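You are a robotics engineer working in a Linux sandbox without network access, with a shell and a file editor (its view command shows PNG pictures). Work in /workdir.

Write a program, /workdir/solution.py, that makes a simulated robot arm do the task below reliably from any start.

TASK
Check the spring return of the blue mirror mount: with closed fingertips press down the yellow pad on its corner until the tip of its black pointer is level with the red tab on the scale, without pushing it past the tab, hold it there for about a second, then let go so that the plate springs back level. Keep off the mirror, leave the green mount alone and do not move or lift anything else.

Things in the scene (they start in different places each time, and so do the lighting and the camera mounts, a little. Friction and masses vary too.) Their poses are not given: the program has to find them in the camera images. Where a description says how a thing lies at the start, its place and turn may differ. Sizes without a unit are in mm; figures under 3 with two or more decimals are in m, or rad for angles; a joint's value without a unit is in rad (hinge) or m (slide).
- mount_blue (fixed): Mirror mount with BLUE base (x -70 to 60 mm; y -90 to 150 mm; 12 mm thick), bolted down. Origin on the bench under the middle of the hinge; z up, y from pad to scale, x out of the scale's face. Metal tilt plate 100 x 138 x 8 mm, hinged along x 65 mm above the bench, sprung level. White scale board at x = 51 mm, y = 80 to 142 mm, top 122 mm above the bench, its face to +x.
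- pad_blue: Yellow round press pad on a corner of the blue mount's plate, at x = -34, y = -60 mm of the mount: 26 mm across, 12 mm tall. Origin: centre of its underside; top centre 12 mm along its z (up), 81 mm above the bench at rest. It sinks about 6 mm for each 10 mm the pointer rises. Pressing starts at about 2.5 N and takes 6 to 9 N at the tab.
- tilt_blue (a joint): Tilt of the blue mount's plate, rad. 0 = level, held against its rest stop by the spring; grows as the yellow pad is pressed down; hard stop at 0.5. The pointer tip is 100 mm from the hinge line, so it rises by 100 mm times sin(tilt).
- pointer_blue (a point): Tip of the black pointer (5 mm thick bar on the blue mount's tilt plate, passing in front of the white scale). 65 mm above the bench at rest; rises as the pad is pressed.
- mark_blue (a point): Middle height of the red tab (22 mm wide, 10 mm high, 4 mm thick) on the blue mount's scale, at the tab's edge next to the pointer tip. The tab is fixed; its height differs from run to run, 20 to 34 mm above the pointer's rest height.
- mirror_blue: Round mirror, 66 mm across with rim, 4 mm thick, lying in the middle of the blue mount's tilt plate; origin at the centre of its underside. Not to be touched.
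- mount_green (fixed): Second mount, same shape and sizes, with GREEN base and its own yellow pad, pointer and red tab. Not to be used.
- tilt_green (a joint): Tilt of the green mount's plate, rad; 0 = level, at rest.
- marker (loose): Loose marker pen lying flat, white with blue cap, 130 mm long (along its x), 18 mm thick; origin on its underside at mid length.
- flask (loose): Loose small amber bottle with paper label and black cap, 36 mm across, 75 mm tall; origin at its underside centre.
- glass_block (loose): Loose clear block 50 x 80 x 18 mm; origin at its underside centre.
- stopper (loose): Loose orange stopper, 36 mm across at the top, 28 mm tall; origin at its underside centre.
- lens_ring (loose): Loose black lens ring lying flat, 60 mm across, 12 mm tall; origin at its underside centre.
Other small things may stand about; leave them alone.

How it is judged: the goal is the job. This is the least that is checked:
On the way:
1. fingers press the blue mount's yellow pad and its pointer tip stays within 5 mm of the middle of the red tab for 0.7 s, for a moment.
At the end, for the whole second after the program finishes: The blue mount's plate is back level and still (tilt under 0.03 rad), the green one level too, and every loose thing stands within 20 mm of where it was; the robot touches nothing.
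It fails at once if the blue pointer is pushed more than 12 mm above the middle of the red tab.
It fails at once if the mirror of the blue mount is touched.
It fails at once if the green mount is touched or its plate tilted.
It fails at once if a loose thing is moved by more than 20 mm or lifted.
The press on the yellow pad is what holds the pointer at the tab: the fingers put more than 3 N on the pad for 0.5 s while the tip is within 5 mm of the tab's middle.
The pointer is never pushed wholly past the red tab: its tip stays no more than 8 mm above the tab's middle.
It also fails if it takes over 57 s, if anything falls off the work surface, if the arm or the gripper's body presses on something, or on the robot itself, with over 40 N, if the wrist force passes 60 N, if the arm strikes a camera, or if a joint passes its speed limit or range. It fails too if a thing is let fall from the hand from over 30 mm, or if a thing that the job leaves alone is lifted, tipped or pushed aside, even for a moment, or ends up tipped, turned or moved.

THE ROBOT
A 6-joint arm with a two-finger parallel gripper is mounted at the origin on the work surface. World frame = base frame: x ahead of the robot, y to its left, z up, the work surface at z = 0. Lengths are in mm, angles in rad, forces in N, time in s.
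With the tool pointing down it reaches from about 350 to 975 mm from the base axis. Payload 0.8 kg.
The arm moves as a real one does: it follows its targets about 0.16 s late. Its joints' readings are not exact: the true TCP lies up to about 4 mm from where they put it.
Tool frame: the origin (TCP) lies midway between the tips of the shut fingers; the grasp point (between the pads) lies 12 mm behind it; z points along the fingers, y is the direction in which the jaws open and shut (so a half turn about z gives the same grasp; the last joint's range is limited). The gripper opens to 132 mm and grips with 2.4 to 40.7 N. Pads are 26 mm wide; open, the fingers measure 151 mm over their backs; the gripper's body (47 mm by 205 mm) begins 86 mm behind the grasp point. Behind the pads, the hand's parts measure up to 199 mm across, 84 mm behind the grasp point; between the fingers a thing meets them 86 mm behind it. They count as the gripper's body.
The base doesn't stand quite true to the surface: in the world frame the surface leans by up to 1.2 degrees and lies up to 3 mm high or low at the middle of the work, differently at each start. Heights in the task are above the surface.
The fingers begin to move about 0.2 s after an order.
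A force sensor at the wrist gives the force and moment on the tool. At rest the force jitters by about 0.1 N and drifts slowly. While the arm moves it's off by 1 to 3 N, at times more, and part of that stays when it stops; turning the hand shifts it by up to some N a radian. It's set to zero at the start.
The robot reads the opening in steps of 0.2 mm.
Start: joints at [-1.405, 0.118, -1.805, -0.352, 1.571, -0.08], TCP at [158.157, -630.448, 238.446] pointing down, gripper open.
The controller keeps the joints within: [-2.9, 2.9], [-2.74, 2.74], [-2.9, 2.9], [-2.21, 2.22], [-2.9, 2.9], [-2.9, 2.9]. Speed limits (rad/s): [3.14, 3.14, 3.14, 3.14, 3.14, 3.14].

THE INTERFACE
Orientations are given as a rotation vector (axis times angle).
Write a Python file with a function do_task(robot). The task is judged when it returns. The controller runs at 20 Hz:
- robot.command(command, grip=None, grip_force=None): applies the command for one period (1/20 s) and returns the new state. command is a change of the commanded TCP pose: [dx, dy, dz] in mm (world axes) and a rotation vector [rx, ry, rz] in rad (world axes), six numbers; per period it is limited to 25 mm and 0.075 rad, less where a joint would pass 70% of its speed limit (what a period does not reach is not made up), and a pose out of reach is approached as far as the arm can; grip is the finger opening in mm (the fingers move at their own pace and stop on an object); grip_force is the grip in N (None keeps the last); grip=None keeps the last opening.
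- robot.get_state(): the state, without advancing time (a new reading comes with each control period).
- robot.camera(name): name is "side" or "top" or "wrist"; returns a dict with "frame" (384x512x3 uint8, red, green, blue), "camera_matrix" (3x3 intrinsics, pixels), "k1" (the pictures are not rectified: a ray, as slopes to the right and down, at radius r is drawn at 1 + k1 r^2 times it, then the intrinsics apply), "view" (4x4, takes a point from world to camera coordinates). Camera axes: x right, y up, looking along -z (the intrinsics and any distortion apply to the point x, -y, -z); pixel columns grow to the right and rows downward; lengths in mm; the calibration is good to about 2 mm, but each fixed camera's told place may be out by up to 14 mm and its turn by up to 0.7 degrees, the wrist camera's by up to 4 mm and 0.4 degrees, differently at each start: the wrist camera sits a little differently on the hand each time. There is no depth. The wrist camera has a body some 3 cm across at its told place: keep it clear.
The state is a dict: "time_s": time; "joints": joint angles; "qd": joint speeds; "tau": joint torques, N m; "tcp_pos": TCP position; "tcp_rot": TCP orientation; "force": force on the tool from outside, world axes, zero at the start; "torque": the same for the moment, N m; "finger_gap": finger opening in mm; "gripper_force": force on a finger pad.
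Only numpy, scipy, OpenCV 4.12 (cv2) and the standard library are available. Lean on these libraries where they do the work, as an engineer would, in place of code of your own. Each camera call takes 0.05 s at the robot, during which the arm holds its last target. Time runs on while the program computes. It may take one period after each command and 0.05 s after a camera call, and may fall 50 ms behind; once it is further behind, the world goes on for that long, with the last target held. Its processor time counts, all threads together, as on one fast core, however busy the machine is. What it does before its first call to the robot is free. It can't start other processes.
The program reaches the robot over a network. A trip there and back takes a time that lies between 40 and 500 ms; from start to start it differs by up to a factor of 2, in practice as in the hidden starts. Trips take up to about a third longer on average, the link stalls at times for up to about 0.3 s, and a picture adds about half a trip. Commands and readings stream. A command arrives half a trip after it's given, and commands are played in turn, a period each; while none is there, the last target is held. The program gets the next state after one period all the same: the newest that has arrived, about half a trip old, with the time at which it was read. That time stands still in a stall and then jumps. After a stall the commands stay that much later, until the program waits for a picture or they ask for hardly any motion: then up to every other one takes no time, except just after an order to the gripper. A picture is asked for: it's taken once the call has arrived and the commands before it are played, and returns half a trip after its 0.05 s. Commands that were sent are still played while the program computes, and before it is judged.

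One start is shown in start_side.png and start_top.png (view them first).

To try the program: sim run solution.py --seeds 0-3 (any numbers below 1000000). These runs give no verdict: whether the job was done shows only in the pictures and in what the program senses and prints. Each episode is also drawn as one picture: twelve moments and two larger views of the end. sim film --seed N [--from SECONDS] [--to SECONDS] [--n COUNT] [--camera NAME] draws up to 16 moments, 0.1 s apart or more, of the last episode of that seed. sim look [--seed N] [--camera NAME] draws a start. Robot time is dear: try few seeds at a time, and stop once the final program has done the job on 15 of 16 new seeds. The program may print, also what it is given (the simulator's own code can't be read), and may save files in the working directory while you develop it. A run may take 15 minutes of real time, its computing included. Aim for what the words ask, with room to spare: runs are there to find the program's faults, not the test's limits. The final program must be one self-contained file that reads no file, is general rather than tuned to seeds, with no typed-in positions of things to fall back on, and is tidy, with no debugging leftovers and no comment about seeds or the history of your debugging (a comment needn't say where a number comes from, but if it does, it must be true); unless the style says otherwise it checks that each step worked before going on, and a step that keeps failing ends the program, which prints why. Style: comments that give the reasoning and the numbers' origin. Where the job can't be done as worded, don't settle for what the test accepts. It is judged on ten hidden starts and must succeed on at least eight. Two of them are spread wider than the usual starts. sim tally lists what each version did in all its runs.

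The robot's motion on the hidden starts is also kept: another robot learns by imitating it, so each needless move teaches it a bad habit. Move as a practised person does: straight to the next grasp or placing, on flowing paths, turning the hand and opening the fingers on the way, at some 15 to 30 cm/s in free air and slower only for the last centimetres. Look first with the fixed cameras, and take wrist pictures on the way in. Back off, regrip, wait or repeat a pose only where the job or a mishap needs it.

View /workdir/start_side.png

View /workdir/start_top.png

```bash
cd /workdir; ls -la; sim --help; sim run --help; sim look --help; sim film --help; nproc; python3 -c "import matplotlib"
```

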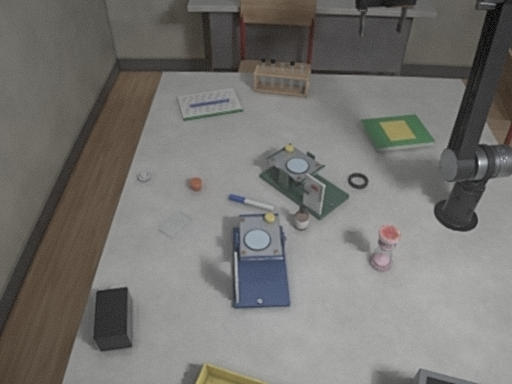

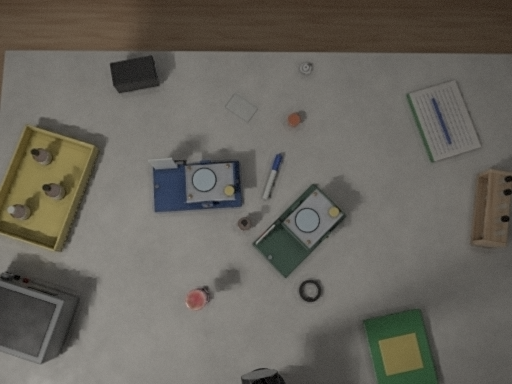

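```text
total 520
drwxr-xr-x  3 agent agent   4096 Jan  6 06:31 .
drwxr-xr-x 23 root  root    4096 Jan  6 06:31 ..
drwxr-xr-x  2 agent agent   4096 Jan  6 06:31 pics
-rw-r--r--  1 agent agent 267815 Jan  1  1970 start_side.png
-rw-r--r--  1 agent agent 246780 Jan  1  1970 start_top.png
usage: sim [-h] {run,look,film,tally} ...

positional arguments:
  {run,look,film,tally}

options:
  -h, --help            show this help message and exit
usage: sim run [-h] [--seeds SEEDS] [--film] program

positional arguments:
  program

options:
  -h, --help     show this help message and exit
  --seeds SEEDS
  --film
usage: sim look [-h] [--seed SEED] [--camera CAMERA]

options:
  -h, --help       show this help message and exit
  --seed SEED
  --camera CAMERA
usage: sim film [-h] [--seed SEED] [--from START] [--to STOP] [--n N]
                [--camera CAMERA]

options:
  -h, --help       show this help message and exit
  --seed SEED
  --from START
  --to STOP
  --n N
  --camera CAMERA
4
Traceback (most recent call last):
  File "<string>", line 1, in <module>
    import matplotlib
ModuleNotFoundError: No module named 'matplotlib'
```

```bash
cd /workdir; mkdir -p d; cat > probe.py <<'E'
import numpy as np, pickle, time, os
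def do_task(robot):
    np.set_printoptions(precision=3,suppress=True)
    s=robot.get_state(); print(s)
    out={'s':s}
    for n in ('top','side','wrist'):
        c=robot.camera(n); out[n]=c
        print(n,c['camera_matrix'],c['k1'],np.linalg.inv(c['view']),robot.get_state()['time_s'], list(c))
    k=len(os.listdir('d'))
    pickle.dump(out,open('d/p%03d_%d.pkl'%(k,os.getpid()),'wb'))
E
sim run probe.py --seeds 0-1; ls d pics; sim look --seed 2; sim look --seed 3 --camera top; sim tally
```

```text
seed 0: ran (2.3 s)
  peaks (forces smoothed over 0.04 s; joint_speed as a share of its limit): {'wrist_N': 0.62, 'joint_speed': 0.01}
  printed:
    {'time_s': 0.0, 'joints': array([-1.403,  0.126, -1.806, -0.337,  1.574, -0.08 ]), 'qd': array([ 0.   , -0.01 ,  0.029, -0.038,  0.001, -0.002]), 'tau': array([ -0.022, -11.979,  14.264,  -1.792,  -0.006,   0.013]), 'tcp_pos': array([ 159.457, -626.34 ,  230.483]), 'tcp_rot': array([-2.464,  1.918,  0.024]), 'force': array([0., 0., 0.]), 'torque': array([-0.   , -0.001,  0.   ]), 'gripper_force': 0.0, 'finger_gap': 132.34099999999998}
    top [[488.488   0.    254.4  ]
     [  0.    488.488 188.664]
     [  0.      0.      1.   ]] -0.009184578707388213 [[  -0.013    0.986   -0.166  322.997]
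     [  -1.      -0.015   -0.008   12.39 ]
     [  -0.01     0.166    0.986 1337.211]
     [   0.       0.       0.       1.   ]] 0.2333 ['frame', 'camera_matrix', 'k1', 'view']
    side [[452.623   0.    262.903]
     [  0.    452.623 194.206]
     [  0.      0.      1.   ]] -0.10290085663216589 [[ -1.      0.02    0.01  540.936]
     [ -0.007  -0.71    0.705 830.275]
     [  0.022   0.704   0.71  888.46 ]
     [  0.      0.      0.      1.   ]] 0.575 ['frame', 'camera_matrix', 'k1', 'view']
    wrist [[272.87    0.    248.845]
     [  0.    272.87  186.014]
     [  0.      0.      1.   ]] -0.03946808804498195 [[  -0.969    0.236    0.07   186.928]
     [  -0.246   -0.923   -0.295 -706.617]
     [  -0.005   -0.303    0.953  394.986]
     [   0.       0.       0.       1.   ]] 0.9167 ['frame', 'camera_matrix', 'k1', 'view']
seed 1: ran (2.0 s)
  peaks (forces smoothed over 0.04 s; joint_speed as a share of its limit): {'wrist_N': 1.15, 'joint_speed': 0.03}
  printed:
    {'time_s': 0.0, 'joints': array([-1.41 ,  0.118, -1.818, -0.338,  1.566, -0.08 ]), 'qd': array([-0.002, -0.008,  0.041, -0.046,  0.013,  0.002]), 'tau': array([  0.258, -18.083,  10.621,  -1.743,   0.03 ,   0.029]), 'tcp_pos': array([ 152.57 , -623.212,  228.486]), 'tcp_rot': array([-2.461,  1.929,  0.036]), 'force': array([0., 0., 0.]), 'torque': array([0.008, 0.005, 0.003]), 'gripper_force': 0.0, 'finger_gap': 132.34099999999998}
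    top [[488.488   0.    254.4  ]
     [  0.    488.488 188.664]
     [  0.      0.      1.   ]] -0.009184578707388213 [[  -0.02     0.987   -0.158  317.516]
     [  -1.      -0.021   -0.005   42.35 ]
     [  -0.008    0.158    0.987 1352.794]
     [   0.       0.       0.       1.   ]] 0.1667 ['frame', 'camera_matrix', 'k1', 'view']
    side [[452.623   0.    262.903]
     [  0.    452.623 194.206]
     [  0.      0.      1.   ]] -0.10290085663216589 [[ -1.     -0.019   0.025 555.19 ]
     [  0.031  -0.702   0.711 854.591]
     [  0.004   0.712   0.702 890.813]
     [  0.      0.      0.      1.   ]] 0.4083 ['frame', 'camera_matrix', 'k1', 'view']
    wrist [[272.87    0.    248.845]
     [  0.    272.87  186.014]
     [  0.      0.      1.   ]] -0.03946808804498195 [[  -0.971    0.227    0.077  180.521]
     [  -0.239   -0.924   -0.3   -703.706]
     [   0.003   -0.309    0.951  391.452]
     [   0.       0.       0.       1.   ]] 0.65 ['frame', 'camera_matrix', 'k1', 'view']
2 run
d:
p000_878.pkl
p001_876.pkl

pics:
picture: /workdir/pics/look_1.png
picture: /workdir/pics/look_2.png
version 1, probe.py: 2 runs, on seeds 0-1; peak wrist force 1 N, highest fall 0 mm, largest shift of a thing to be left alone 0 mm
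The program as it stands hasn't run.
```

View /workdir/pics/look_1.png

View /workdir/pics/look_2.png

```bash
cd /workdir; cat > v.py <<'E'
import pickle,cv2,numpy as np,glob
rows=[]
for f in sorted(glob.glob('d/p*.pkl')):
    d=pickle.load(open(f,'rb'))
    rows.append(np.hstack([d[n]['frame'] for n in('top','side','wrist')]))
    from scipy.spatial.transform import Rotation as R
    T=np.eye(4);T[:3,:3]=R.from_rotvec(d['s']['tcp_rot']).as_matrix();T[:3,3]=d['s']['tcp_pos']
    print((np.linalg.inv(T)@np.linalg.inv(d['wrist']['view'])).round(3)); print(T.round(3))
cv2.imwrite('v.png',np.vstack(rows)[...,::-1])
E
python3 v.py
```

View /workdir/v.png

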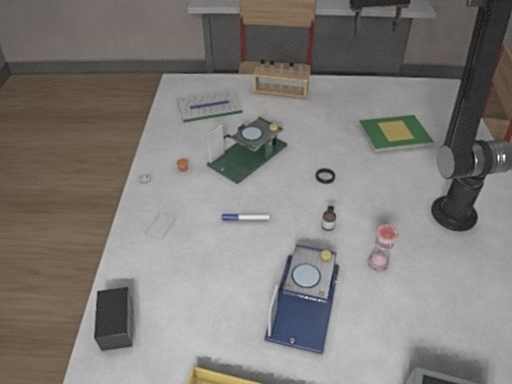

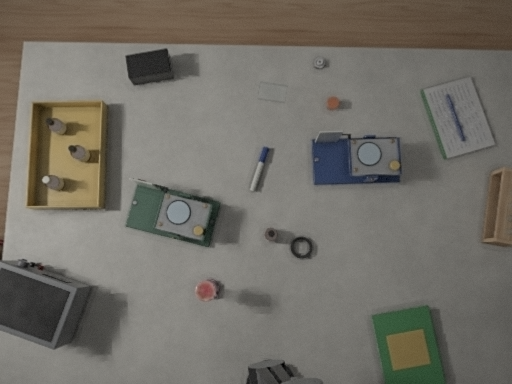

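```text
[[ 1.00000e-03  9.59000e-01  2.83000e-01  8.03770e+01]
 [ 1.00000e+00 -1.00000e-03 -1.00000e-03 -7.52100e+00]
 [-0.00000e+00  2.83000e-01 -9.59000e-01 -1.65232e+02]
 [ 0.00000e+00  0.00000e+00  0.00000e+00  1.00000e+00]]
[[ 2.39000e-01 -9.71000e-01 -9.00000e-03  1.52570e+02]
 [-9.71000e-01 -2.39000e-01  2.60000e-02 -6.23212e+02]
 [-2.70000e-02  2.00000e-03 -1.00000e+00  2.28486e+02]
 [ 0.00000e+00  0.00000e+00  0.00000e+00  1.00000e+00]]
[[ 1.00000e-03  9.60000e-01  2.81000e-01  8.06620e+01]
 [ 1.00000e+00 -1.00000e-03 -0.00000e+00 -7.77000e+00]
 [-0.00000e+00  2.81000e-01 -9.60000e-01 -1.66413e+02]
 [ 0.00000e+00  0.00000e+00  0.00000e+00  1.00000e+00]]
[[ 2.45000e-01 -9.69000e-01 -1.00000e-03  1.59457e+02]
 [-9.69000e-01 -2.45000e-01  2.40000e-02 -6.26340e+02]
 [-2.40000e-02 -5.00000e-03 -1.00000e+00  2.30483e+02]
 [ 0.00000e+00  0.00000e+00  0.00000e+00  1.00000e+00]]
```

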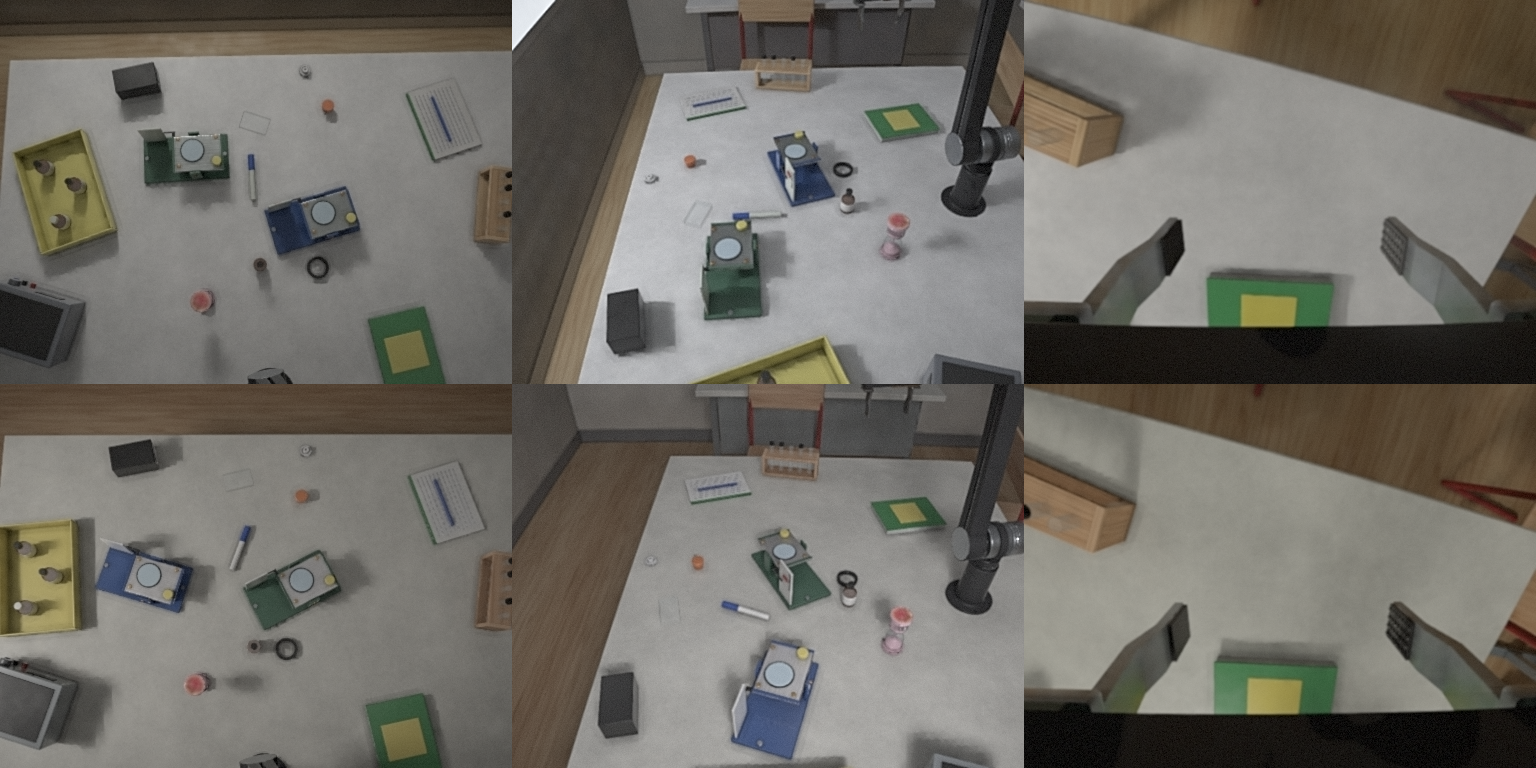

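```bash
cd /workdir; mkdir -p looks; for s in $(seq 10 33); do p=$(sim look --seed $s --camera top | awk '{print $2}'); cp $p looks/top_$s.png; done; python3 -c "
import cv2,numpy as np
im=[cv2.imread('looks/top_%d.png'%s)[70:330,60:440] for s in range(10,34)]
cv2.imwrite('v.png',np.vstack([np.hstack(im[i*4:i*4+4]) for i in range(6)]))"
```

View /workdir/v.png

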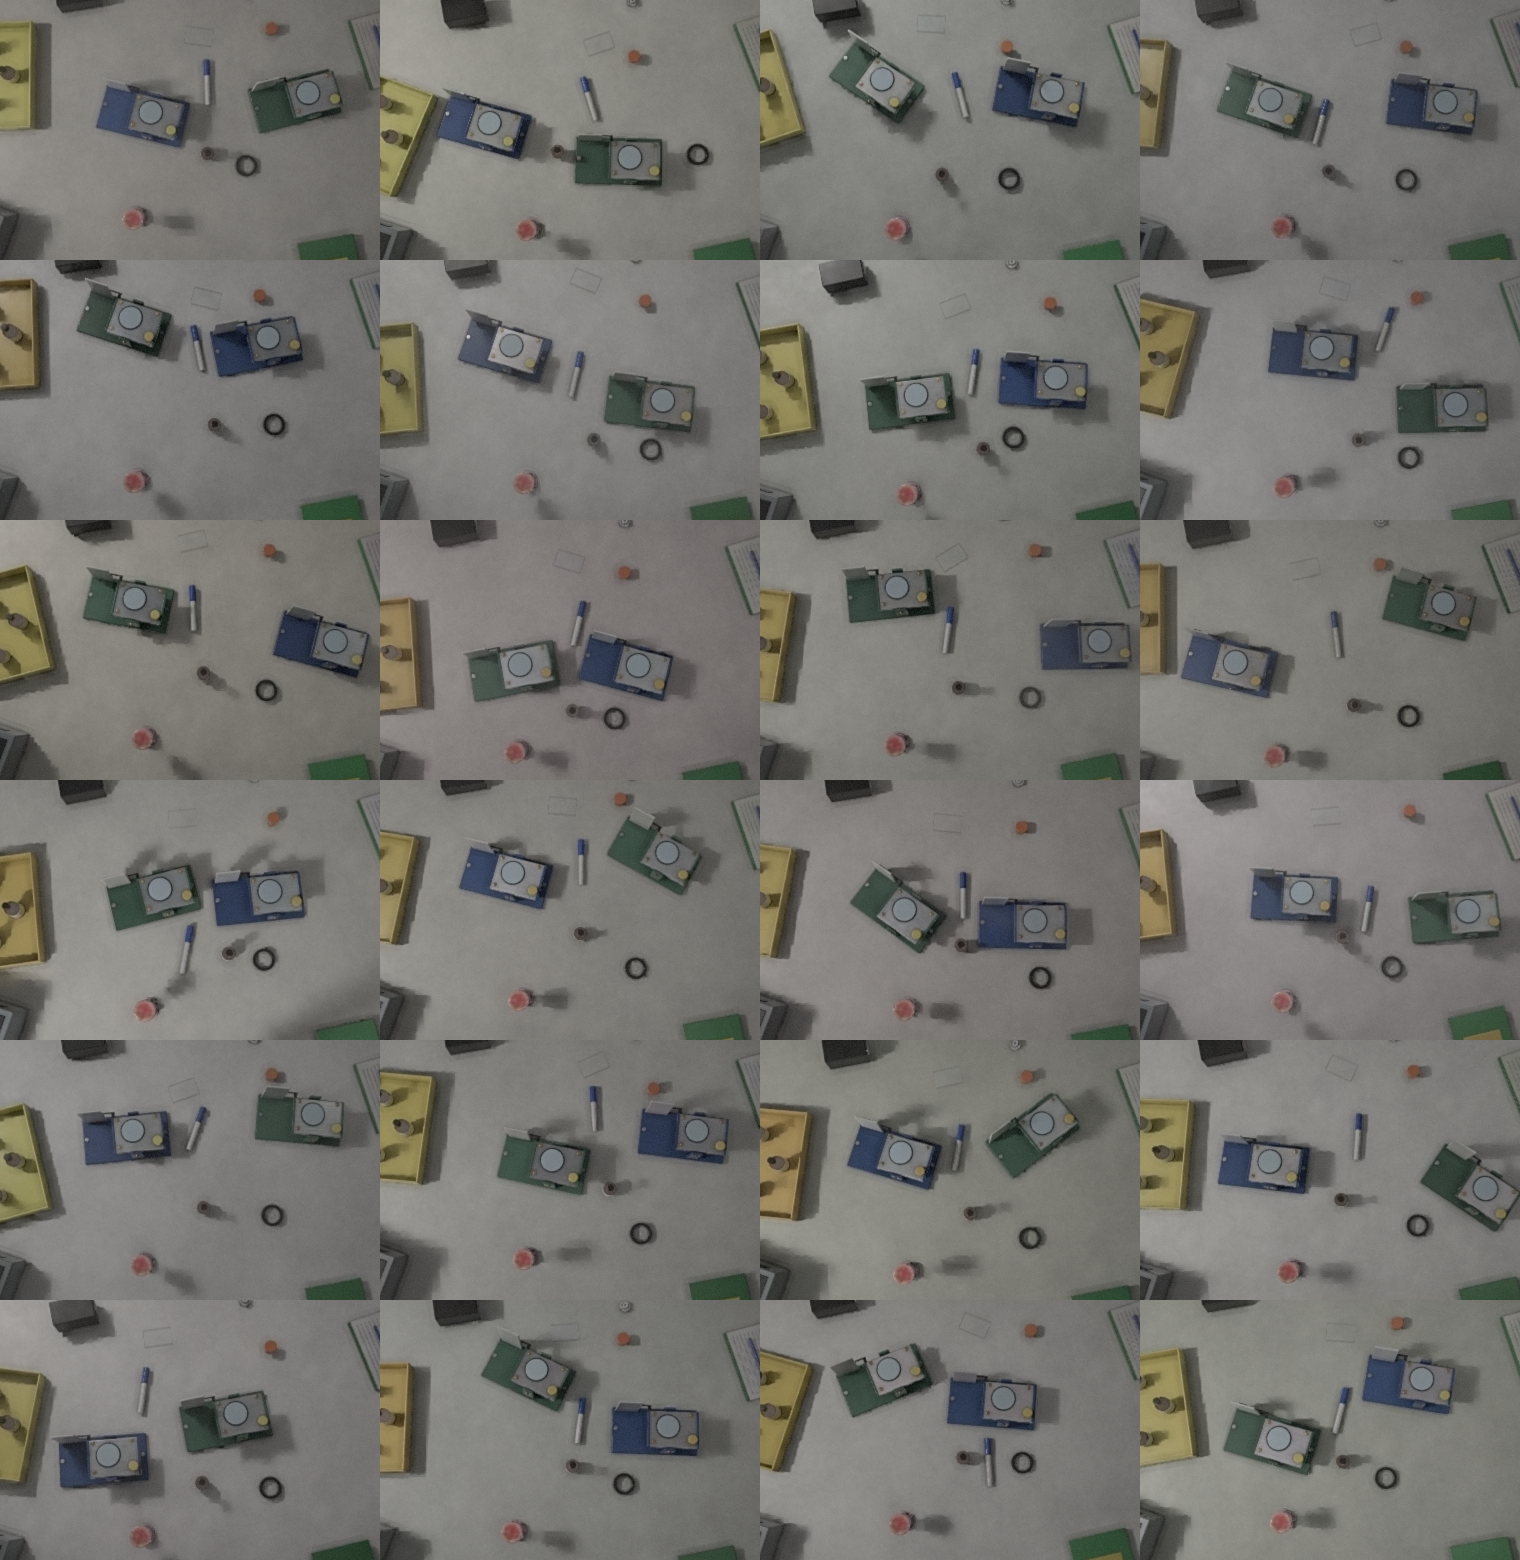

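```bash
cd /workdir; cat > common.py <<'E'
import numpy as np, cv2, pickle, os
from scipy.spatial.transform import Rotation as R
class Pic:
    def __init__(s,c):
        s.rgb=c['frame']; s.K=np.array(c['camera_matrix'],float); s.dist=np.array([c['k1'],0,0,0.])
        s.V=np.diag([1,-1,-1,1.])@np.array(c['view']); s.P=np.linalg.inv(s.V)
    def project(s,p):
        q=np.atleast_2d(p)@s.V[:3,:3].T+s.V[:3,3]; n=q[:,:2]/q[:,2:]
        n=n*(1+s.dist[0]*(n**2).sum(1,keepdims=True)); return n@s.K[:2,:2].T+s.K[:2,2]
    def plane(s,uv,z):
        n=cv2.undistortPoints(np.array(uv,float).reshape(-1,1,2),s.K,s.dist).reshape(-1,2)
        d=np.c_[n,np.ones(len(n))]@s.P[:3,:3].T
        return s.P[:3,3]+d*((z-s.P[2,3])/d[:,2:])
def coarse(p):
    f=cv2.GaussianBlur(p.rgb.astype(np.float32),(0,0),0.8); r,g,b=cv2.split(f); t=r+g+b+20
    m=((b-r)/t>0.11)&((b-g)/t>0.06)
    m=cv2.morphologyEx(m.astype(np.uint8),cv2.MORPH_CLOSE,np.ones((3,3)))
    n,l,st,c=cv2.connectedComponentsWithStats(m); k=1+np.argmax(st[1:,4])
    pts=p.plane(np.argwhere(l==k)[:,::-1],12)[:,:2]
    (cx,cy),(w,h),a=cv2.minAreaRect(pts.astype(np.float32))
    y=((np.minimum(r,g)-b)/t>0.1).astype(np.uint8)
    n,l,st,c=cv2.connectedComponentsWithStats(y)
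    P=p.plane(c[1:],81); d=np.hypot(P[:,0]-cx,P[:,1]-cy); d[st[1:,4]<30]=1e9; pad=P[np.argmin(d)]
    a=np.radians(a)+(np.pi/2 if h>w else 0); ey=np.array([np.cos(a),np.sin(a)])
    if ey@(pad[:2]-[cx,cy])>0: ey=-ey
    yaw=np.arctan2(ey[1],ey[0])-np.pi/2
    Rm=R.from_euler('z',yaw).as_matrix(); o=pad-Rm@[-34,-60,81]
    print('coarse',o,np.degrees(yaw),w,h,Rm.T@(np.array([cx,cy,0])-o))
    return Rm,o
E
cat common.py > probe.py; cat >> probe.py <<'E'
def do_task(robot):
    np.set_printoptions(precision=2,suppress=True)
    out={'top':robot.camera('top'),'side':robot.camera('side'),'w':[],'log':[]}
    Rm,o=coarse(Pic(out['top'])); out['M']=(Rm,o)
    s=robot.get_state(); cur=[np.array(s['tcp_pos']),R.from_rotvec(s['tcp_rot'])]
    def step(p,r):
        s=robot.command(np.r_[p-cur[0],(r*cur[1].inv()).as_rotvec()],grip=0); cur[:]=[p,r]; out['log'].append((p,r.as_rotvec(),s)); return s
    def go(p,r,v=250):
        p0,r0=cur; w=(r*r0.inv()).as_rotvec(); n=int(max(np.linalg.norm(p-p0)/v*1.5,np.linalg.norm(w)/0.7,.4)*20)
        for i in range(1,n+1):
            u=i/n;u=u*u*(3-2*u); step(p0+(p-p0)*u,R.from_rotvec(w*u)*r0)
    def wait(n):
        for i in range(n): s=step(*cur)
        return s
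    def pic():
        s=wait(8); c=robot.camera('wrist'); s=robot.get_state(); out['w'].append((c,s))
        print(s['time_s'],s['tcp_pos']-cur[0],(R.from_rotvec(s['tcp_rot'])*cur[1].inv()).as_rotvec()*57.3,s['force'],s['joints'],s['finger_gap'])
    down=R.from_matrix(Rm@np.diag([1,-1,-1.]))
    def ori(t,yaw=0): return R.from_matrix(Rm)*R.from_euler('z',yaw,degrees=True)*R.from_euler('y',t,degrees=True)*R.from_matrix(np.diag([1,-1,-1.]))
    go(o+Rm@[90,-40,170],ori(0)); pic()
    go(o+Rm@[90,-20,130],ori(15)); pic()
    go(o+Rm@[70,-30,130],ori(20,-35)); pic()
    go(o+Rm@[-34,-60,130],ori(0)); pic()
    go(o+Rm@[-34,-60,105],ori(0,45)); pic()
    go(o+Rm@[-34,-60,105],ori(0,90)); pic()
    pickle.dump(out,open('d/e%d.pkl'%len(os.listdir('d')),'wb'))
E
sim run probe.py --seeds 0; python3 -c "
import pickle,cv2,numpy as np
d=pickle.load(open('d/e2.pkl','rb'));im=[cv2.resize(c['frame'],None,fx=1.75,fy=1.75,interpolation=cv2.INTER_CUBIC) for c,s in d['w']]
cv2.imwrite('v.png',np.vstack([np.hstack(im[i*2:i*2+2]) for i in range(3)])[...,::-1])"
```

View /workdir/v.png

```text
seed 0: ran (18.44 s)
  peaks (forces smoothed over 0.04 s; joint_speed as a share of its limit): {'wrist_N': 1.75, 'joint_speed': 0.42}
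  printed:
    coarse [480.47 538.74   0.  ] -197.32189178466797 125.59563446044922 114.11192321777344 [-111.88  129.76   -0.  ]
    8.8167 [  51.83 -479.12    9.11] [17.44 -3.09 31.17] [ 0.03 -0.43 -0.01] [ 0.01 -0.26 -2.31 -0.45  1.87  2.9 ] 0.45399999999999996
    9.95 [  53.47 -478.89   10.77] [ 9.2  -0.65 34.62] [ 0.3  -0.4   0.33] [ 0.   -0.27 -2.52 -0.9   1.8   2.89] 0.45399999999999996
    11.5667 [  15.91 -652.13    9.17] [ 7.59 -4.35 47.53] [ 0.11 -0.65  0.  ] [-0.39 -0.35 -2.62 -1.01  1.81  2.9 ] 0.45399999999999996
    13.325 [  15.85 -648.34    8.88] [23.9  -3.86 42.28] [ 0.34 -0.69 -0.02] [-0.35  0.07 -2.05 -0.32  1.92  2.3 ] 0.45399999999999996
    15.2 [  16.23 -650.58    9.3 ] [19.7  14.07 42.05] [ 0.   -0.32  0.24] [-0.26  0.2  -1.91 -0.14  1.69  1.62] 0.45399999999999996
    17.0583 [  16.55 -650.25    9.05] [ 4.03 23.86 42.04] [ 0.07 -0.12  0.34] [-0.15  0.21 -1.9  -0.14  1.43  1.  ] 0.45399999999999996
seed 0 drawn, picture: /workdir/pics/film_3_0.png
1 run
```

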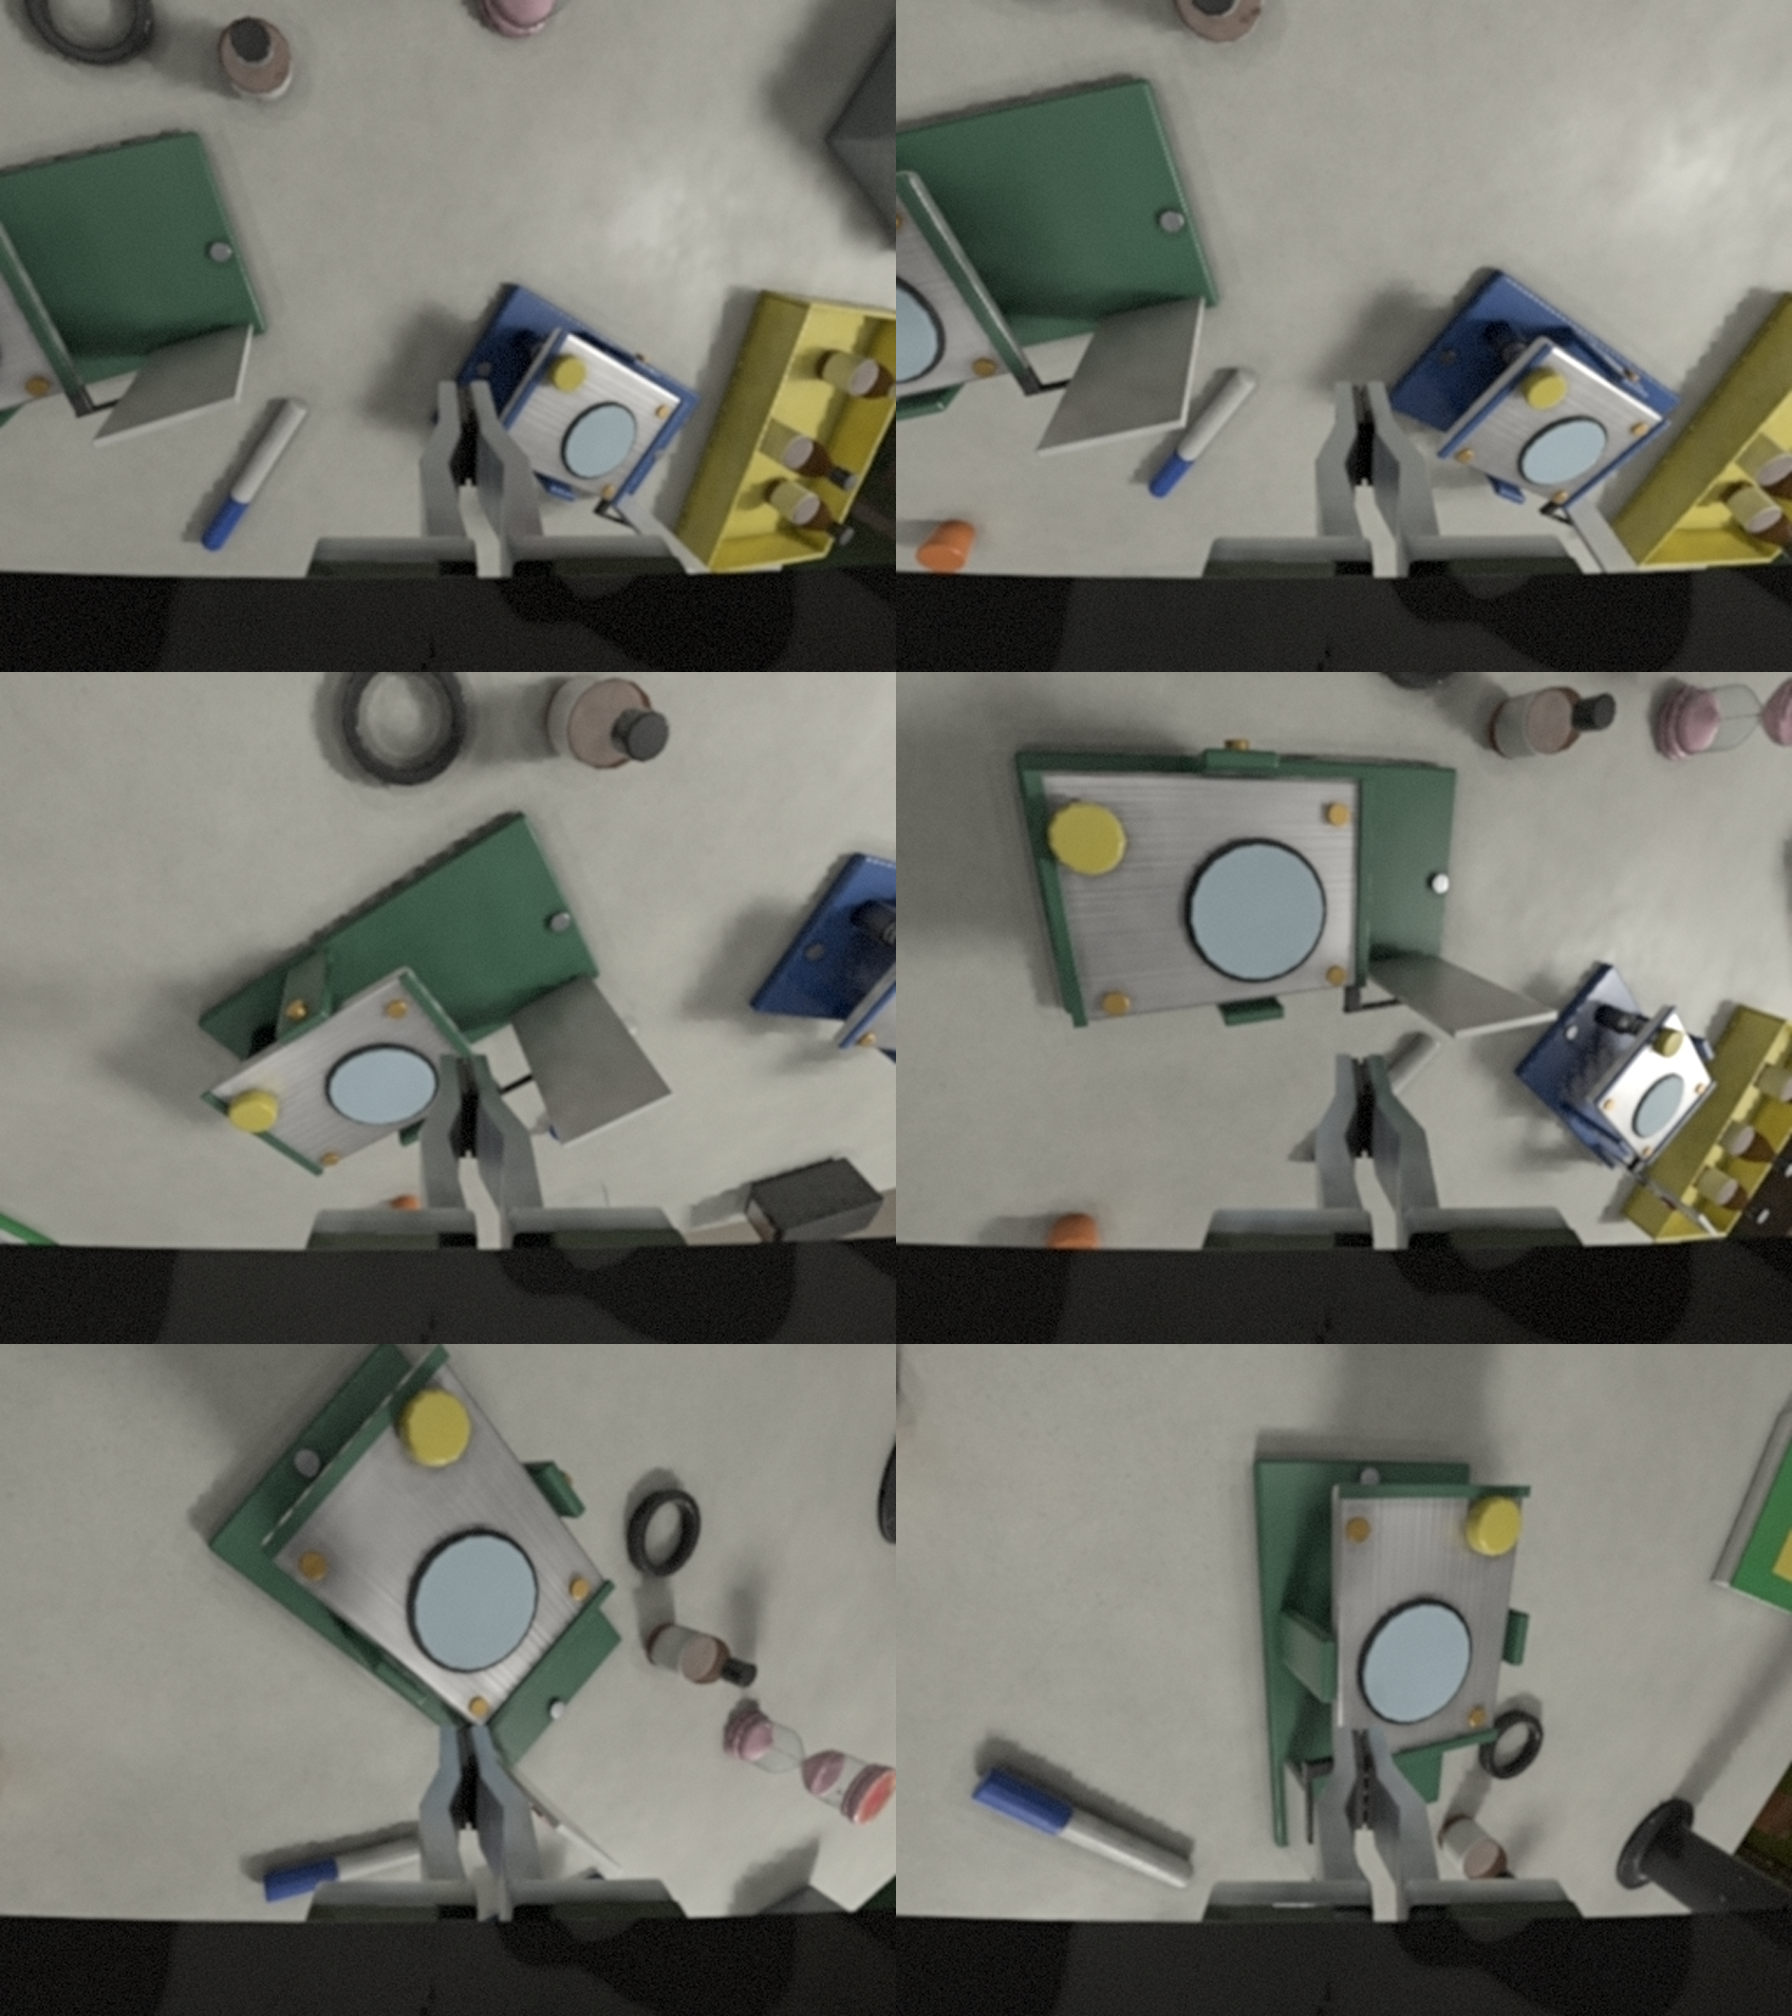

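```bash
cd /workdir; python3 - <<'E'
s=open('common.py').read()
s=s[:s.index('def coarse')]+'''
def samp(img,uv):
    from scipy.ndimage import map_coordinates
    return map_coordinates(img,[uv[...,1],uv[...,0]],order=1,mode='nearest')
def coarse(p):
    f=cv2.GaussianBlur(p.rgb.astype(np.float32),(0,0),0.8); f*=np.median(f)/np.median(f,axis=(0,1)); r,g,b=cv2.split(f); t=r+g+b+20
    blue=np.clip((b-np.maximum(r,g))/t/0.08,0,1); mir=np.clip((b-r)/t/0.04,0,1)
    y=((np.minimum(r,g)-b)/t>0.09).astype(np.uint8)
    n,l,st,c=cv2.connectedComponentsWithStats(y)
    grid=lambda xs,ys,z:np.array([(x,y,z) for x in xs for y in ys],float)
    ins=grid(np.linspace(-62,35,8),np.linspace(100,142,5),12)
    outs=np.r_[grid([-82,72],np.linspace(-80,140,10),12),grid(np.linspace(-60,50,6),[162,-105],12)]
    mi=grid([-16,0,16],[-16,0,16],73)
    res=[]
    for k in range(1,n):
        if not 30<st[k,4]<200: continue
        pad=p.plane(c[k],79)[0]
        for yaw in np.radians(np.arange(-180,180,2)):
            Rm=R.from_euler('z',yaw).as_matrix(); o=pad-Rm@[-34,-60,79]
            S=lambda im,q:samp(im,p.project(q@Rm.T+o)).mean()
            res.append((S(blue,ins)+S(mir,mi)-S(blue,outs),yaw,o,st[k,4],S(blue,ins),S(mir,mi)))
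    sc,yaw,o,*x=max(res,key=lambda a:a[0])
    print('coarse',round(sc,2),o.round(),round(np.degrees(yaw)),np.round(x,2))
    assert sc>1.3
    return R.from_euler('z',yaw).as_matrix(),o
'''
open('common.py','w').write(s)
p=open('probe.py').read(); open('probe.py','w').write(s+p[p.index('def do_task'):])
E
python3 - <<'E'
from common import *
d=pickle.load(open('d/e2.pkl','rb'));c=d['top'];coarse(Pic(c))
for s in range(10,34):
    c['frame']=cv2.imread('looks/top_%d.png'%s)[...,::-1]; coarse(Pic(c))
E
```

```text
Traceback (most recent call last):
  File "<stdin>", line 2, in <module>
  File "/workdir/common.py", line 35, in coarse
    sc,yaw,o,*x=max(res,key=lambda a:a[0])
                ~~~^^^^^^^^^^^^^^^^^^^^^^^
ValueError: max() iterable argument is empty
```

```bash
cd /workdir; python3 - <<'E'
from common import *
d=pickle.load(open('d/e2.pkl','rb'));c=d['top']
ims=[c['frame'][150:250,80:220]]+[cv2.imread('looks/top_%d.png'%s)[130:230,130:270,::-1] for s in (15,21,28)]
o=[]
for im in ims:
    f=cv2.GaussianBlur(im.astype(np.float32),(0,0),0.8); r,g,b=cv2.split(f); t=r+g+b+20
    o.append(np.hstack([im,cv2.merge([np.clip((np.minimum(r,g)-b)/t*1500,0,255).astype(np.uint8)]*3),cv2.merge([np.clip((b-np.maximum(r,g))/t*1500,0,255).astype(np.uint8)]*3)]))
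    print(np.median(c['frame'],axis=(0,1)),((np.minimum(r,g)-b)/t)[:,60:].max())
cv2.imwrite('v.png',cv2.resize(np.vstack(o),None,fx=4,fy=4,interpolation=cv2.INTER_NEAREST)[...,::-1])
E
```

View /workdir/v.png

```text
[122. 120. 114.] 0.11900793
[122. 120. 114.] 0.097722806
[122. 120. 114.] 0.017282106
[122. 120. 114.] 0.10752955
```

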